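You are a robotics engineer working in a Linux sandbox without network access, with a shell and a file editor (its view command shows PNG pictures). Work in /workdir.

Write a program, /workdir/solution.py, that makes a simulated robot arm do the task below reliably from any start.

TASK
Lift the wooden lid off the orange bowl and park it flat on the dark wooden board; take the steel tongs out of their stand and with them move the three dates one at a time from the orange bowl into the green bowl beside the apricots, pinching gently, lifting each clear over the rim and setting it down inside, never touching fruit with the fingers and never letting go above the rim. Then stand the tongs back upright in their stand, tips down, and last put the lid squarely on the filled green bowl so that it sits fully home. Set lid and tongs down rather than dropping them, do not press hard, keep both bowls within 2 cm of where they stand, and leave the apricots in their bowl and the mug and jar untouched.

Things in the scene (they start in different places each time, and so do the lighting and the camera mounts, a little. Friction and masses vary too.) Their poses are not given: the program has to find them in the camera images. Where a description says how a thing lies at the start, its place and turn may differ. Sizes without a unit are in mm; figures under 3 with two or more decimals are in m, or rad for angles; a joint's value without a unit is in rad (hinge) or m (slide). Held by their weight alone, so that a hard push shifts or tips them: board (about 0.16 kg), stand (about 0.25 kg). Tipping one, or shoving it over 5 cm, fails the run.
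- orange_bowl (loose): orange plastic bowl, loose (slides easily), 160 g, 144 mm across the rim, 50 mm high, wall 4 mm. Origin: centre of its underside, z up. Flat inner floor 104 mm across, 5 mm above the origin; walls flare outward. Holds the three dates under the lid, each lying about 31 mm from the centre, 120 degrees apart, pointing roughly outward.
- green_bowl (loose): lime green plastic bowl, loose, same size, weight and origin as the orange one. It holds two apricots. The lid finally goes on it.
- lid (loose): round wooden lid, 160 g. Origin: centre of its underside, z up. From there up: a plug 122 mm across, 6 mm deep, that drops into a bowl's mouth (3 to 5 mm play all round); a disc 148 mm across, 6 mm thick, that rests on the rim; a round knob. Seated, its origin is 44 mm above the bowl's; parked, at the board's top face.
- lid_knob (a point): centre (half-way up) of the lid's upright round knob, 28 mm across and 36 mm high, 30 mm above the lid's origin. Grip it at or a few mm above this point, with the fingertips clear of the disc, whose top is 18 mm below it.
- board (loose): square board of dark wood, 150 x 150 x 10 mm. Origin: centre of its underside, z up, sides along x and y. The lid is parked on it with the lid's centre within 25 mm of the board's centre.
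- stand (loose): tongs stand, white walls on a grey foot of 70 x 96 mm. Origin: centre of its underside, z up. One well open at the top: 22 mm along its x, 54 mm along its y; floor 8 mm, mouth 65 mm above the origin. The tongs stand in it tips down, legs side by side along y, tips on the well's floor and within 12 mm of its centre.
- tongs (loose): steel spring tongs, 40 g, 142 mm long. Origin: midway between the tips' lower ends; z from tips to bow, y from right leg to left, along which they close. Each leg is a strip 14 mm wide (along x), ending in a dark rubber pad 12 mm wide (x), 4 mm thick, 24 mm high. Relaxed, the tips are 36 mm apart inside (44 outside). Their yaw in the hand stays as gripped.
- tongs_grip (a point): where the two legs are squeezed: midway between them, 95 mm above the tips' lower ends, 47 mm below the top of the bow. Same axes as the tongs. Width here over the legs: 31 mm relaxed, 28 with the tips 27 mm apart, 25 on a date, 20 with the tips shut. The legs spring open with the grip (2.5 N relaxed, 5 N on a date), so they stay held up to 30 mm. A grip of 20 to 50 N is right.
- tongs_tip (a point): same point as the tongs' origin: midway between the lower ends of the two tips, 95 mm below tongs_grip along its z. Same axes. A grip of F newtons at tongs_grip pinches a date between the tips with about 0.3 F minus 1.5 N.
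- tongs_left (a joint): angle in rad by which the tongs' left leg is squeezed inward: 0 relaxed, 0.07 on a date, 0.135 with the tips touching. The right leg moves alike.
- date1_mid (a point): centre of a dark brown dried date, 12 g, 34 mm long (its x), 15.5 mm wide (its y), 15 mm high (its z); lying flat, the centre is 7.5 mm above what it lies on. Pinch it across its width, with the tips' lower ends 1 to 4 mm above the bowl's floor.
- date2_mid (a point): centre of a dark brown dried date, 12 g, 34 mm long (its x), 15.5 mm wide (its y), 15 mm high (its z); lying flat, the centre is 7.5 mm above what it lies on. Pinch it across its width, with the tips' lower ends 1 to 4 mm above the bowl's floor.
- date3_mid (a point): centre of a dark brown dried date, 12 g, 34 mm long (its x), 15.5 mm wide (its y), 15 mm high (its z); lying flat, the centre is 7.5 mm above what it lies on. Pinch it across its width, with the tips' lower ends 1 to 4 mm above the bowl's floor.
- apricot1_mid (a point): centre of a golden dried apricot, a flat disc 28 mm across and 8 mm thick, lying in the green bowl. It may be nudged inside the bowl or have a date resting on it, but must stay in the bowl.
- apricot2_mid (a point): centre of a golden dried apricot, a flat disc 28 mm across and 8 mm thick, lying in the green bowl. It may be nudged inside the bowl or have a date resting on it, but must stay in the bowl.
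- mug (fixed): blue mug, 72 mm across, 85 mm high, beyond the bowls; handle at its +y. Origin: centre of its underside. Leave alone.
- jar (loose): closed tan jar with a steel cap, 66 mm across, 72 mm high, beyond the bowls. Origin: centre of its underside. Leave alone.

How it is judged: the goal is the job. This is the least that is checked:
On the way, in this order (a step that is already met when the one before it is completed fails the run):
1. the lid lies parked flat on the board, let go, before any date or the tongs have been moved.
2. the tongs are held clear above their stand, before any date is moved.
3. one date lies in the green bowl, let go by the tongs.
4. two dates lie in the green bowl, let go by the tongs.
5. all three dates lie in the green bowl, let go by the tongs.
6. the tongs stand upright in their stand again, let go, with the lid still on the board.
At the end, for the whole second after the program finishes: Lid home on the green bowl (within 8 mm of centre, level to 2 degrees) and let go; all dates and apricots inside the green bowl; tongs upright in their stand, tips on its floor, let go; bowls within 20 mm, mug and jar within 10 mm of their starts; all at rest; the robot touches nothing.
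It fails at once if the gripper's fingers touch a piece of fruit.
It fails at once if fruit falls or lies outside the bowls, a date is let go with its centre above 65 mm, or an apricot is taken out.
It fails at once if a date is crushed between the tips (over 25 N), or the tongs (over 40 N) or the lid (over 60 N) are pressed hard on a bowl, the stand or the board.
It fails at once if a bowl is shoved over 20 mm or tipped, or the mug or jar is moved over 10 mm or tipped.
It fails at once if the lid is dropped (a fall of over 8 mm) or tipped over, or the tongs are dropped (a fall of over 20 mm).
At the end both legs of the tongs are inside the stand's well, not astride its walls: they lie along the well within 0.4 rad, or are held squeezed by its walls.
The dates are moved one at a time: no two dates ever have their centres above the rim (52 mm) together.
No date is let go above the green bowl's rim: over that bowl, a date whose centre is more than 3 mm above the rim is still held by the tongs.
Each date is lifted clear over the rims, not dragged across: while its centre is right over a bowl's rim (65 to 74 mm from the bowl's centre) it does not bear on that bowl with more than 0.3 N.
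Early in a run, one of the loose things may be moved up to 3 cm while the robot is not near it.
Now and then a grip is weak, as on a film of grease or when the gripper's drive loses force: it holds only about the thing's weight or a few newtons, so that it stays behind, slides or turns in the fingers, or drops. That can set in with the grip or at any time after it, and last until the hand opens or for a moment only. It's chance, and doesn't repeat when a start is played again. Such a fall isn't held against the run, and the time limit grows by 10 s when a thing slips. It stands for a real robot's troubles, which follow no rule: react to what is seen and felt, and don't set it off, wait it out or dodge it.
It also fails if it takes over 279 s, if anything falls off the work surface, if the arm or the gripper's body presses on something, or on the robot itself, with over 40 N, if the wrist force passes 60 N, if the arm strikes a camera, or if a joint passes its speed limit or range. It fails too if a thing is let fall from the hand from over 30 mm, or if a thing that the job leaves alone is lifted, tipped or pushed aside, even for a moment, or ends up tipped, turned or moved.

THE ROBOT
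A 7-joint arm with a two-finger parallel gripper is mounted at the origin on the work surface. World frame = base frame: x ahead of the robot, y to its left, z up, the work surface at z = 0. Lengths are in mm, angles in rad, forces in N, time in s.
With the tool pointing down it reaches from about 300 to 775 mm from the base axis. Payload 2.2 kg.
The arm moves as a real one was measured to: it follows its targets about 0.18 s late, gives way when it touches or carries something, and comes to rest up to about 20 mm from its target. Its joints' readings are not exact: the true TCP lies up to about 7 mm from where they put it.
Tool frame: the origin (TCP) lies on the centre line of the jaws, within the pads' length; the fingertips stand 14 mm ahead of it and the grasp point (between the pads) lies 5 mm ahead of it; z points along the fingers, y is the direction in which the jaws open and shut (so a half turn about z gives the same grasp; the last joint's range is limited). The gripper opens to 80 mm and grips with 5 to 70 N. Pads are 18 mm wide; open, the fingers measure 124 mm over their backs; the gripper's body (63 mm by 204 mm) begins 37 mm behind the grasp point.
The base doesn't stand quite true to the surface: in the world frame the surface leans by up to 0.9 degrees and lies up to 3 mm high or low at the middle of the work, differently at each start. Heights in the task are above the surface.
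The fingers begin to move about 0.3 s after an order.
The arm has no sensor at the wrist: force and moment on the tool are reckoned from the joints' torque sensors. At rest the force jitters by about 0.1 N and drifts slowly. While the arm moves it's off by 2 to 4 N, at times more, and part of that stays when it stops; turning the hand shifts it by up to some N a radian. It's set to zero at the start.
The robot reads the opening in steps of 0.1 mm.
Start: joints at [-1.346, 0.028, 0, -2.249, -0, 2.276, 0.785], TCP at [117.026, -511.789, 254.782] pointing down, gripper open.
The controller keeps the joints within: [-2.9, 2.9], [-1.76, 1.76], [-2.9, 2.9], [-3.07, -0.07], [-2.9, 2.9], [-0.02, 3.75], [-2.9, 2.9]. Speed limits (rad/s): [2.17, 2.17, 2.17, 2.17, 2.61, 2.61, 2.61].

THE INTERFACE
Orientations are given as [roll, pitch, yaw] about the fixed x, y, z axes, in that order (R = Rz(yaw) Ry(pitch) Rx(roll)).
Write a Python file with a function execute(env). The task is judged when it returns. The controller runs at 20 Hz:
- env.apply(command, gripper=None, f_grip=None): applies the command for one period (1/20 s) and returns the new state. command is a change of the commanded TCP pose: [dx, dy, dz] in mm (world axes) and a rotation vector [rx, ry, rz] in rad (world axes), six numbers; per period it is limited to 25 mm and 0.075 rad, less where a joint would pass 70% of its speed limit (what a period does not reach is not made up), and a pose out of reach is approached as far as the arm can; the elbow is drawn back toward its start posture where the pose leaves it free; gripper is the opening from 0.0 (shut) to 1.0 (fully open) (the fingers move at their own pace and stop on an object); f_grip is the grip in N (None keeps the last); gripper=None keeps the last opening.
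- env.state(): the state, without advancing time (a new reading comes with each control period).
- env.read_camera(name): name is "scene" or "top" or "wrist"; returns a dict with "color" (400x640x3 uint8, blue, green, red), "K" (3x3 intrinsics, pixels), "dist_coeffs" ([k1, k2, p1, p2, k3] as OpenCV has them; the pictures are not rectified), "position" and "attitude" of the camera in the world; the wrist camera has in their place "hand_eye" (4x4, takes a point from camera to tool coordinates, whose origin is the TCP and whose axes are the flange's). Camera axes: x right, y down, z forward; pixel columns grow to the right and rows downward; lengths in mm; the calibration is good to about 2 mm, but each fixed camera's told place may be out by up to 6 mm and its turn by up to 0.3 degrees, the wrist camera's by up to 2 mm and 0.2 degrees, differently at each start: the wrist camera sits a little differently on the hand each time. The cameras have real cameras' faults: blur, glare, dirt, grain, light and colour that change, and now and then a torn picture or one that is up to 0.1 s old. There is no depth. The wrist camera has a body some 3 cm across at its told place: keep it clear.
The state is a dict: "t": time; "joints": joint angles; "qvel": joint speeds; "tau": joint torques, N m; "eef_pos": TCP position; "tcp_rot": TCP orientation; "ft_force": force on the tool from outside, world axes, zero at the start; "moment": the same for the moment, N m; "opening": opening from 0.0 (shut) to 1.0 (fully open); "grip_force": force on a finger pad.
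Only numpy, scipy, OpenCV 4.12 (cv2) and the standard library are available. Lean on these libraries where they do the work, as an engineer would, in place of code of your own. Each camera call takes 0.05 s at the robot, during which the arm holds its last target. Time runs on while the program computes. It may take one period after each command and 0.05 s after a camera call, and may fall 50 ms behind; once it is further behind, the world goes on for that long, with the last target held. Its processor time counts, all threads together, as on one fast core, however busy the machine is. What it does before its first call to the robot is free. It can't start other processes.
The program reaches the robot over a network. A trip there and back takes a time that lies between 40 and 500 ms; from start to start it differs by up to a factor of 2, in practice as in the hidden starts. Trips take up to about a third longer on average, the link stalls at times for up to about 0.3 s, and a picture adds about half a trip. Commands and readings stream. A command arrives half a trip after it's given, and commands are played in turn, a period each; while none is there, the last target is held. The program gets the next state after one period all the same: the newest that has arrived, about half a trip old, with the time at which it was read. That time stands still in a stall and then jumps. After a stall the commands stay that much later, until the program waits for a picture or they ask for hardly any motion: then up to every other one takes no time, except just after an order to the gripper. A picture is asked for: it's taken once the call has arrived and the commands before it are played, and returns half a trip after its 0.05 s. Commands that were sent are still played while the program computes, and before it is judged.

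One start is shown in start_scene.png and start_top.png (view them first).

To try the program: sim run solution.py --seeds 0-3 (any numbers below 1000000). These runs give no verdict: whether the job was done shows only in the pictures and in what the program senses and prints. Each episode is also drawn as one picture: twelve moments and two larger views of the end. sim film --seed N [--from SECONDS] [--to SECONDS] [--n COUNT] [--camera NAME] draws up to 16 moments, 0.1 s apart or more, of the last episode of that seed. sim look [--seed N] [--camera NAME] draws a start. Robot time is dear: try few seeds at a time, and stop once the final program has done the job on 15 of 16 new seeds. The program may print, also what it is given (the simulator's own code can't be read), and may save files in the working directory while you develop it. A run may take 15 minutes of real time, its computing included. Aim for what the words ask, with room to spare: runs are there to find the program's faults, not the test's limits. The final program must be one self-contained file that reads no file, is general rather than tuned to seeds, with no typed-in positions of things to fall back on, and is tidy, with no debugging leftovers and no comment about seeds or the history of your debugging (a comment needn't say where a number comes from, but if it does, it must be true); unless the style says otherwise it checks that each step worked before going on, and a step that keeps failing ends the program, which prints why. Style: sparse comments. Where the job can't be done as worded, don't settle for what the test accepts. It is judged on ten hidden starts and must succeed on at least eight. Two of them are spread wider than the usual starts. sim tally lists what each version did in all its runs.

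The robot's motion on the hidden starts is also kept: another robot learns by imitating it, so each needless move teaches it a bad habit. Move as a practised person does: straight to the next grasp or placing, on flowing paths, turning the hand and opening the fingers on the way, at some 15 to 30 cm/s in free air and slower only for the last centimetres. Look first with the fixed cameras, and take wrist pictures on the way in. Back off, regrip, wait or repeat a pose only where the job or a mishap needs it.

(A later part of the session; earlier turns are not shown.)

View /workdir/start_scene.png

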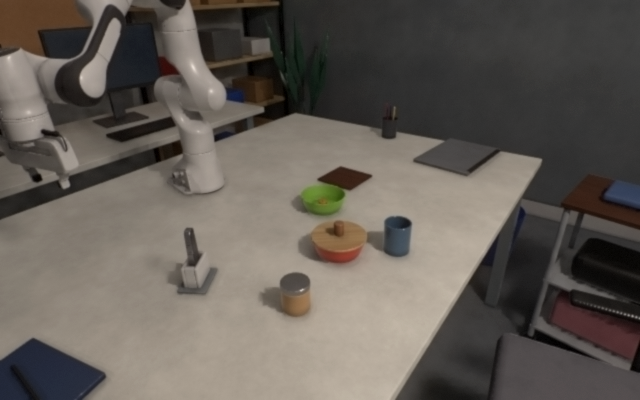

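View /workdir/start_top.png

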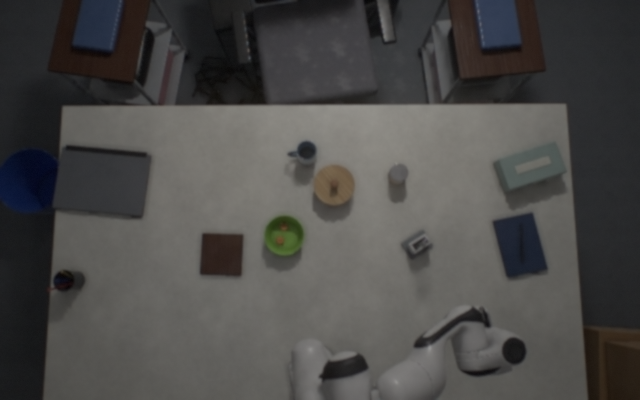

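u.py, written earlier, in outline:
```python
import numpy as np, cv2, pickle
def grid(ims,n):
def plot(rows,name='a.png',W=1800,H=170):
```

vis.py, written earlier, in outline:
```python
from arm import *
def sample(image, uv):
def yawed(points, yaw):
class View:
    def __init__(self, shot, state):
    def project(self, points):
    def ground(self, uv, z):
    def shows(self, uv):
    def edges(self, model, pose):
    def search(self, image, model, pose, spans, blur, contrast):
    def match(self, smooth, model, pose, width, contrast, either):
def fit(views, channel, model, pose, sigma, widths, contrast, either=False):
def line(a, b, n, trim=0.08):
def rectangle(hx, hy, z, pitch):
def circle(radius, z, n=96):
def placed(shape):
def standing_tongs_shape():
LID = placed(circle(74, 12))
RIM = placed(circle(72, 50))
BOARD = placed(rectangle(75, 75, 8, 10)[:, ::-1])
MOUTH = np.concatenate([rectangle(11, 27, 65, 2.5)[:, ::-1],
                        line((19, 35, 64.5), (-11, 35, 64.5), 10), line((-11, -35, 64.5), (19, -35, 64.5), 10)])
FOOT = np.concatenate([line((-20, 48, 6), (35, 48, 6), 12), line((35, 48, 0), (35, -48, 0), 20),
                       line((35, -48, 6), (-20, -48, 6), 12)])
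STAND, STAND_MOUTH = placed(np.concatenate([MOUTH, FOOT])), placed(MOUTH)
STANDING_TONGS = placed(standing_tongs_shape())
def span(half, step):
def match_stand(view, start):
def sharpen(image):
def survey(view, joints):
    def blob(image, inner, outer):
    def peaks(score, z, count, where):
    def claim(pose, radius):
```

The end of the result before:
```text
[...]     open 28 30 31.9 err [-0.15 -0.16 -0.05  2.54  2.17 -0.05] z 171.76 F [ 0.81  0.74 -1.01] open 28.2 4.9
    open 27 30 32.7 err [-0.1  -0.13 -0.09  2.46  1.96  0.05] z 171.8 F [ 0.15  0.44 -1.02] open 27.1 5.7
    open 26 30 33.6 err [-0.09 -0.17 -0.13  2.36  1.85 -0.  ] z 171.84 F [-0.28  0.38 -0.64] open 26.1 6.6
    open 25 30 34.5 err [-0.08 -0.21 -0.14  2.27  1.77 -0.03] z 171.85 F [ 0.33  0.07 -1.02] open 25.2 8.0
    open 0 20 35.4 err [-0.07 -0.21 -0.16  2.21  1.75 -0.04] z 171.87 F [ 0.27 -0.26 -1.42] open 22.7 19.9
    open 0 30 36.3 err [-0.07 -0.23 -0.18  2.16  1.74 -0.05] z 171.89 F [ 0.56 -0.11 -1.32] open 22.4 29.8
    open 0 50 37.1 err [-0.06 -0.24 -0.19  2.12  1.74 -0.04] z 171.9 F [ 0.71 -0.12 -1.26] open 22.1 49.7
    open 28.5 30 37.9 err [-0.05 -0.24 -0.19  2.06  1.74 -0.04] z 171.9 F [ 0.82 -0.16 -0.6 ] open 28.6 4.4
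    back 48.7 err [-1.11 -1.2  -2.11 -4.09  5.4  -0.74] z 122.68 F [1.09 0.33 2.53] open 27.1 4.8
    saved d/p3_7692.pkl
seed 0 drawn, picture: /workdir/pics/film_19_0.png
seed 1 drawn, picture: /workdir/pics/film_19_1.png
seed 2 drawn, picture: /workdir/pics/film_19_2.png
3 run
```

```bash
cd /workdir; python3 -c "
from u import *
o=[]
for f in (8872,9522,7692):
    log,pics,_=pickle.load(open(f'd/p3_{f}.pkl','rb'))
    print([(i,p[0][0]) for i,p in enumerate(pics)])
    o+=[pics[k][1]['color'] for k in (5,11,12,13,14,20)]
cv2.imwrite('a.png',grid(o,3))
o=[pics[k][1]['color'] for k in (3,6,7,8,24,25)]
cv2.imwrite('b.png',grid(o,3))
"
```

View /workdir/a.png

View /workdir/b.png

```text
[(0, 't'), (1, 's'), (2, 'w'), (3, 'w'), (4, 'w'), (5, 'w'), (6, 's'), (7, 't'), (8, 'w'), (9, 'w'), (10, 'w'), (11, 'w'), (12, 'w'), (13, 'w'), (14, 'w'), (15, 'w'), (16, 'w'), (17, 'w'), (18, 'w'), (19, 'w'), (20, 'w'), (21, 'w'), (22, 'w'), (23, 'w'), (24, 'w'), (25, 'w'), (26, 'w')]
[(0, 't'), (1, 's'), (2, 'w'), (3, 'w'), (4, 'w'), (5, 'w'), (6, 's'), (7, 't'), (8, 'w'), (9, 'w'), (10, 'w'), (11, 'w'), (12, 'w'), (13, 'w'), (14, 'w'), (15, 'w'), (16, 'w'), (17, 'w'), (18, 'w'), (19, 'w'), (20, 'w'), (21, 'w'), (22, 'w'), (23, 'w'), (24, 'w'), (25, 'w'), (26, 'w')]
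[(0, 't'), (1, 's'), (2, 'w'), (3, 'w'), (4, 'w'), (5, 'w'), (6, 's'), (7, 't'), (8, 'w'), (9, 'w'), (10, 'w'), (11, 'w'), (12, 'w'), (13, 'w'), (14, 'w'), (15, 'w'), (16, 'w'), (17, 'w'), (18, 'w'), (19, 'w'), (20, 'w'), (21, 'w'), (22, 'w'), (23, 'w'), (24, 'w'), (25, 'w'), (26, 'w')]
```

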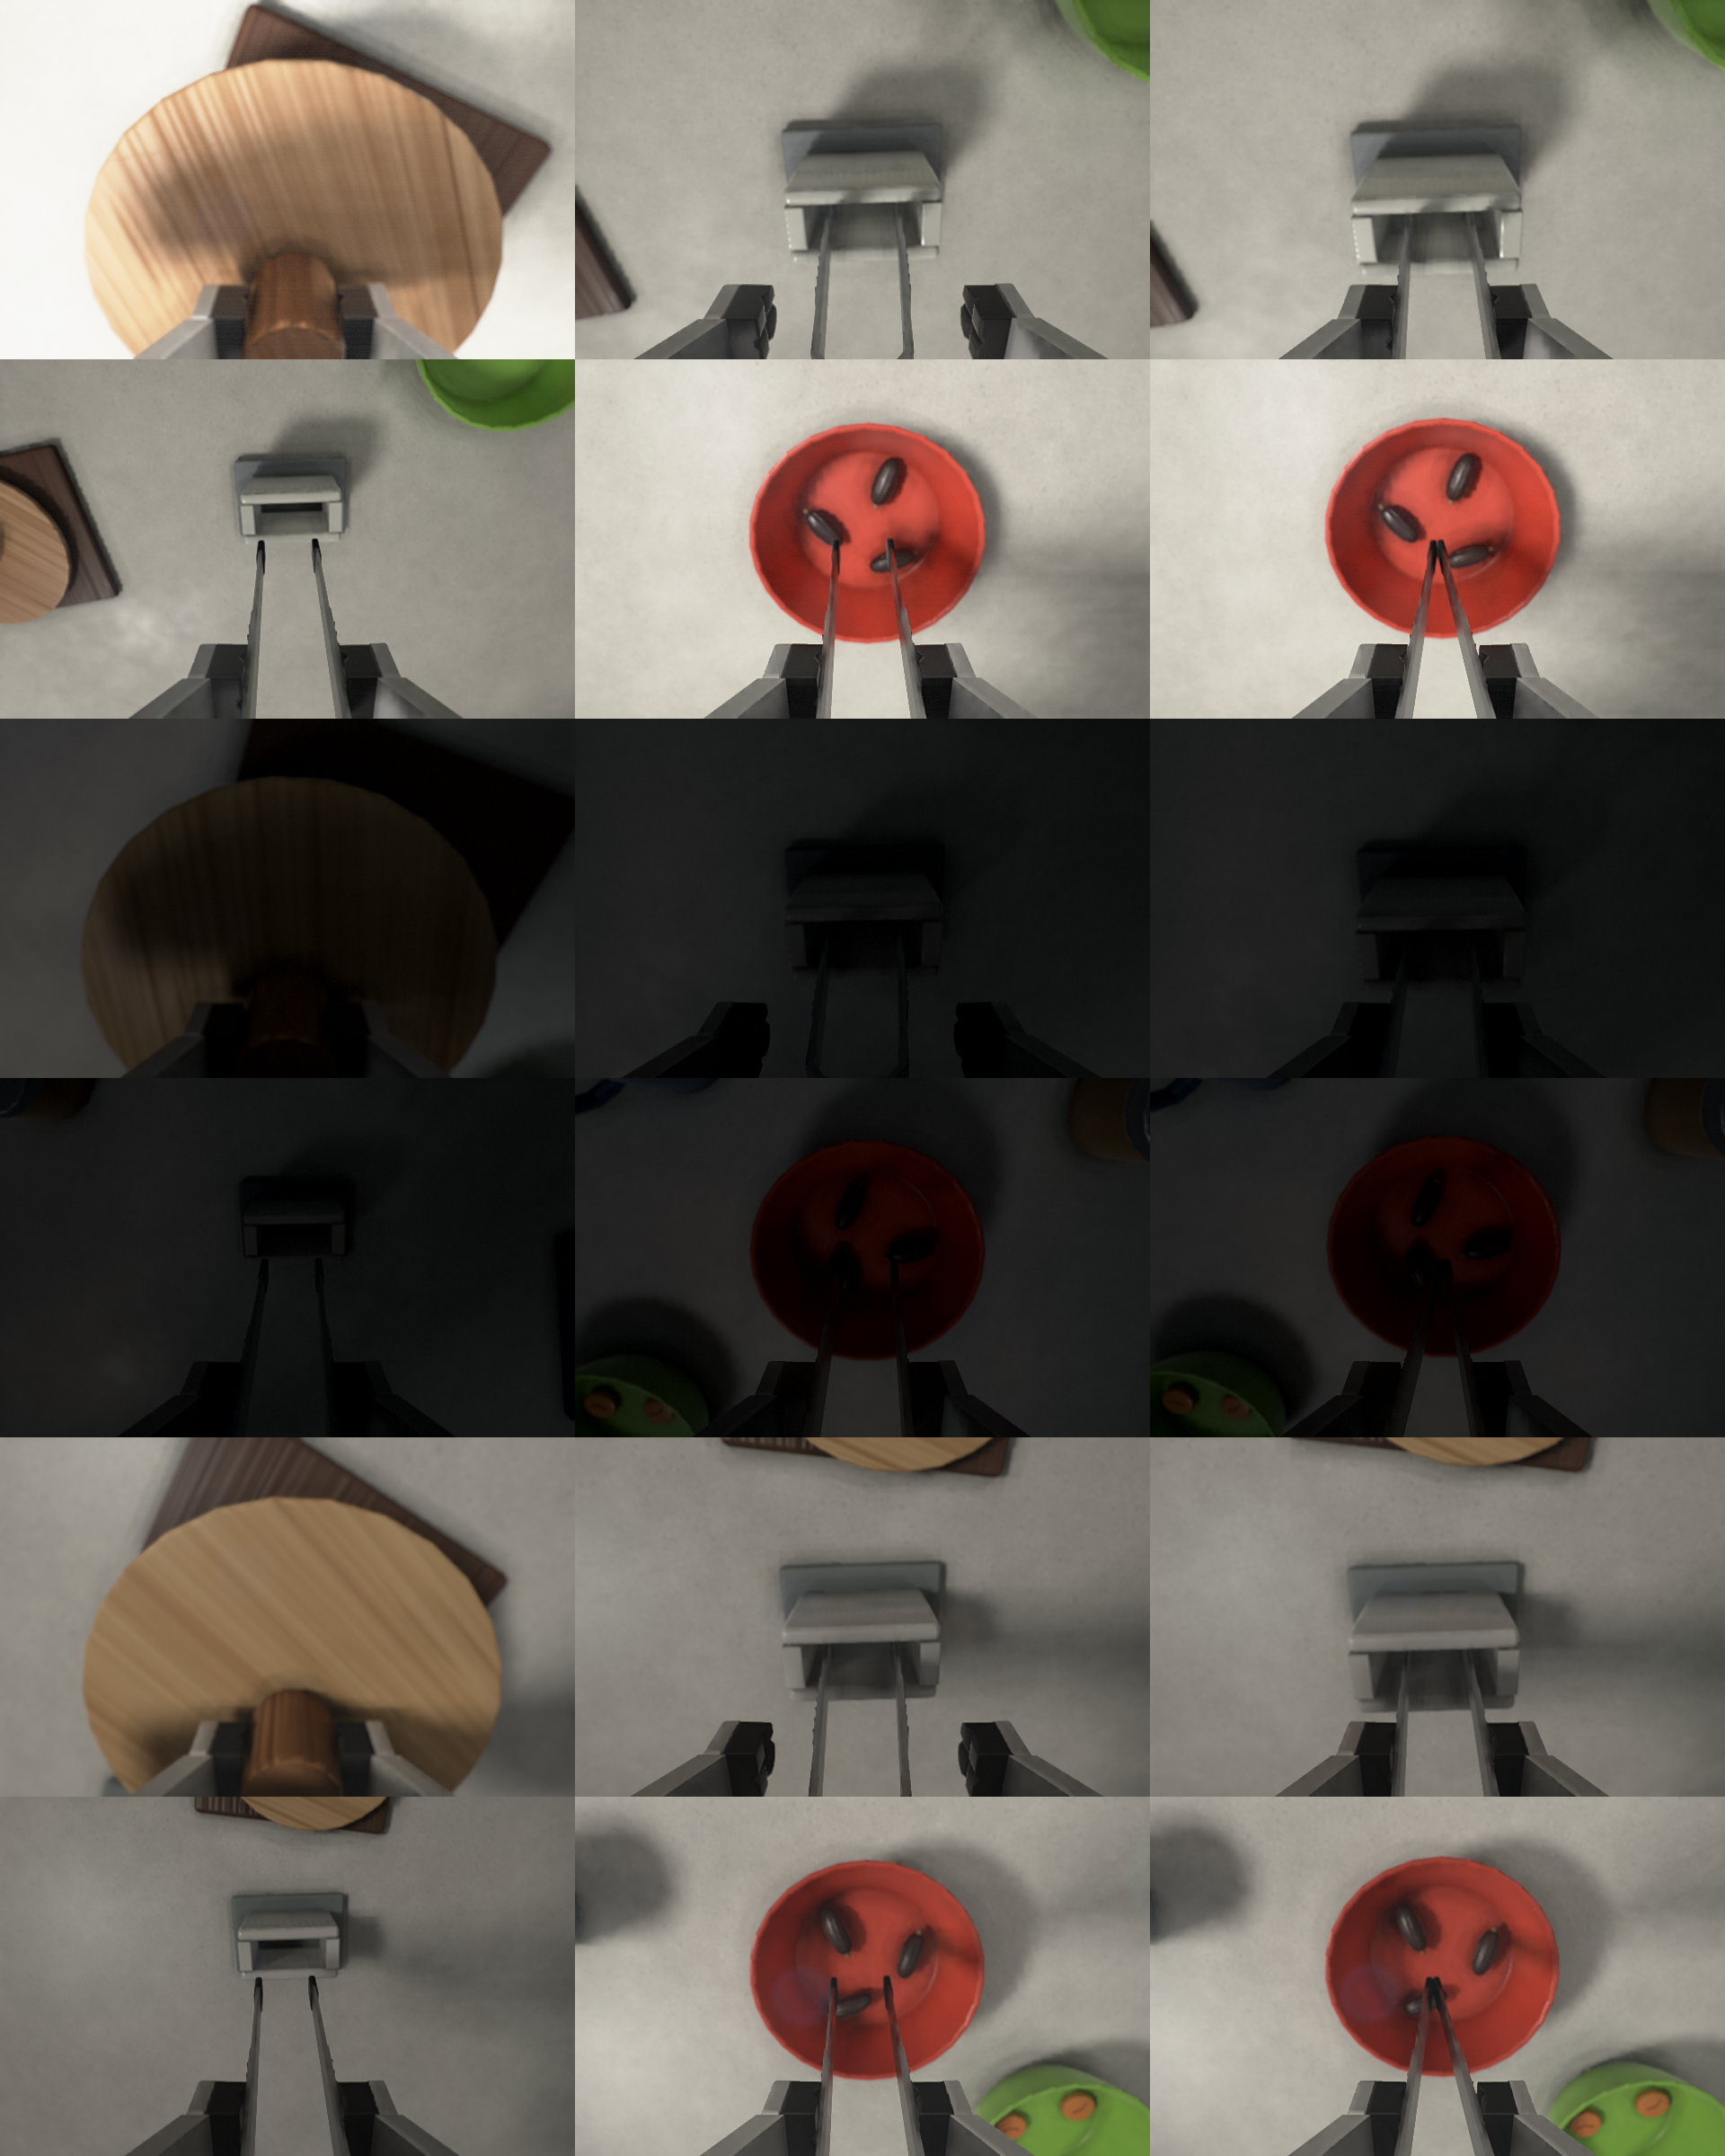

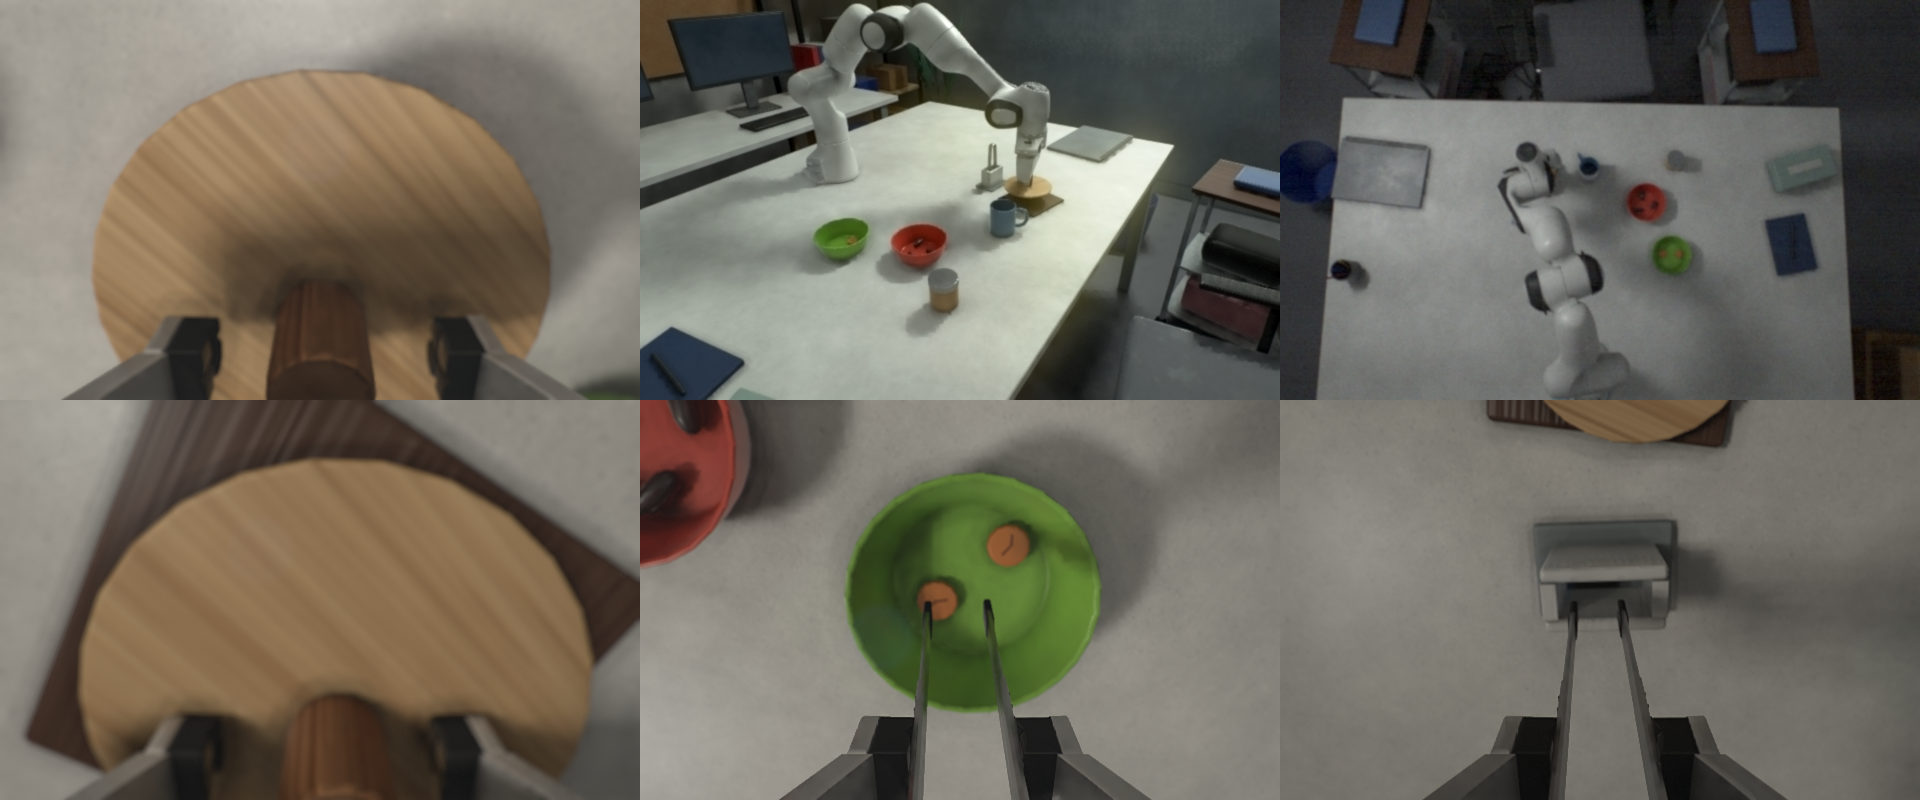

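```bash
cd /workdir; cat > t7.py <<'E'
from u import *
from vis import *
o=[]
for f in (8872,9522,7692):
    log,pics,_=pickle.load(open(f'd/p3_{f}.pkl','rb'))
    v=View(pics[14][1],pics[14][2]); im=v.image
    red=im[...,2]-(im[...,0]+im[...,1])/2
    Z=lambda a:cv2.resize(np.clip(a,0,255).astype(np.uint8),None,fx=3,fy=3,interpolation=cv2.INTER_CUBIC)
    G=lambda a:cv2.cvtColor(Z(a),cv2.COLOR_GRAY2BGR)
    c=np.s_[90:280,230:420]
    o+=[Z(im[c]**.6*220),G((np.log(np.maximum(red[c],0)+.04)+3.3)*75),G(red[c]/(im[c][...,2]+.05)*280)]
    print(pics[14][1]['color'][c][::12,::12,2])if f==9522 else 0
cv2.imwrite('a.png',grid(o,3))
o=[]
for f in (8872,9522,7692):
    log,pics,_=pickle.load(open(f'd/p3_{f}.pkl','rb'))
    for k in (10,12,13):
        v=View(pics[k][1],pics[k][2]);o.append(Z(v.image[120:330,225:425]*150))
cv2.imwrite('b.png',grid(o,3))
E
python3 t7.py 2>/dev/null
```

View /workdir/a.png

View /workdir/b.png

```text
[[28 22 24 32 31 31 32 32 34 30 28 26 28 30 18 12]
 [27 33 23 27 27 28 24 25 23 21 21 27 31 30 26 28]
 [31 24 23 22 21 21 19  3  9 24 26 24 24 25 24 25]
 [23 21 22 21 23 24  6  0 16 28 31 29 26 22 26 31]
 [21 19 18 24 24 22  0  0 19 31 32 32 30 25 26 32]
 [16 17 18 29 25 10  1  4 26 30 32 34 30 28 26 27]
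 [12  9 19 26 30  3  2 23 27 31 34 30 30 28 23 27]
 [13  6 12 27 29 27 27 32 28 30 29 13  7  8  8 21]
 [14  6  8 16 26 16  7 29 32 28  5  0  0  0  0 19]
 [13  5  7  8 21  0  2 14 28 28  0  7  3  0 21 17]
 [ 9  8  2  6  6  0  0  4 28 30 20 22 24 24 19 21]
 [10 10  6  4  4 10  0  3 23 29 19 27 22 18 16 21]
 [11 10  9  5  6 10  6  0  7 14  8 11  9  8 18 19]
 [15 10 10  6  6 12  0  8  6 11  5  8 12 13 16 19]
 [14 14 11 12 10  2  8  4  6  7 10 11 13 14 19 17]
 [26 15 11 10  8  7 11 11 14 13 10 11 12 17 11 17]]
```

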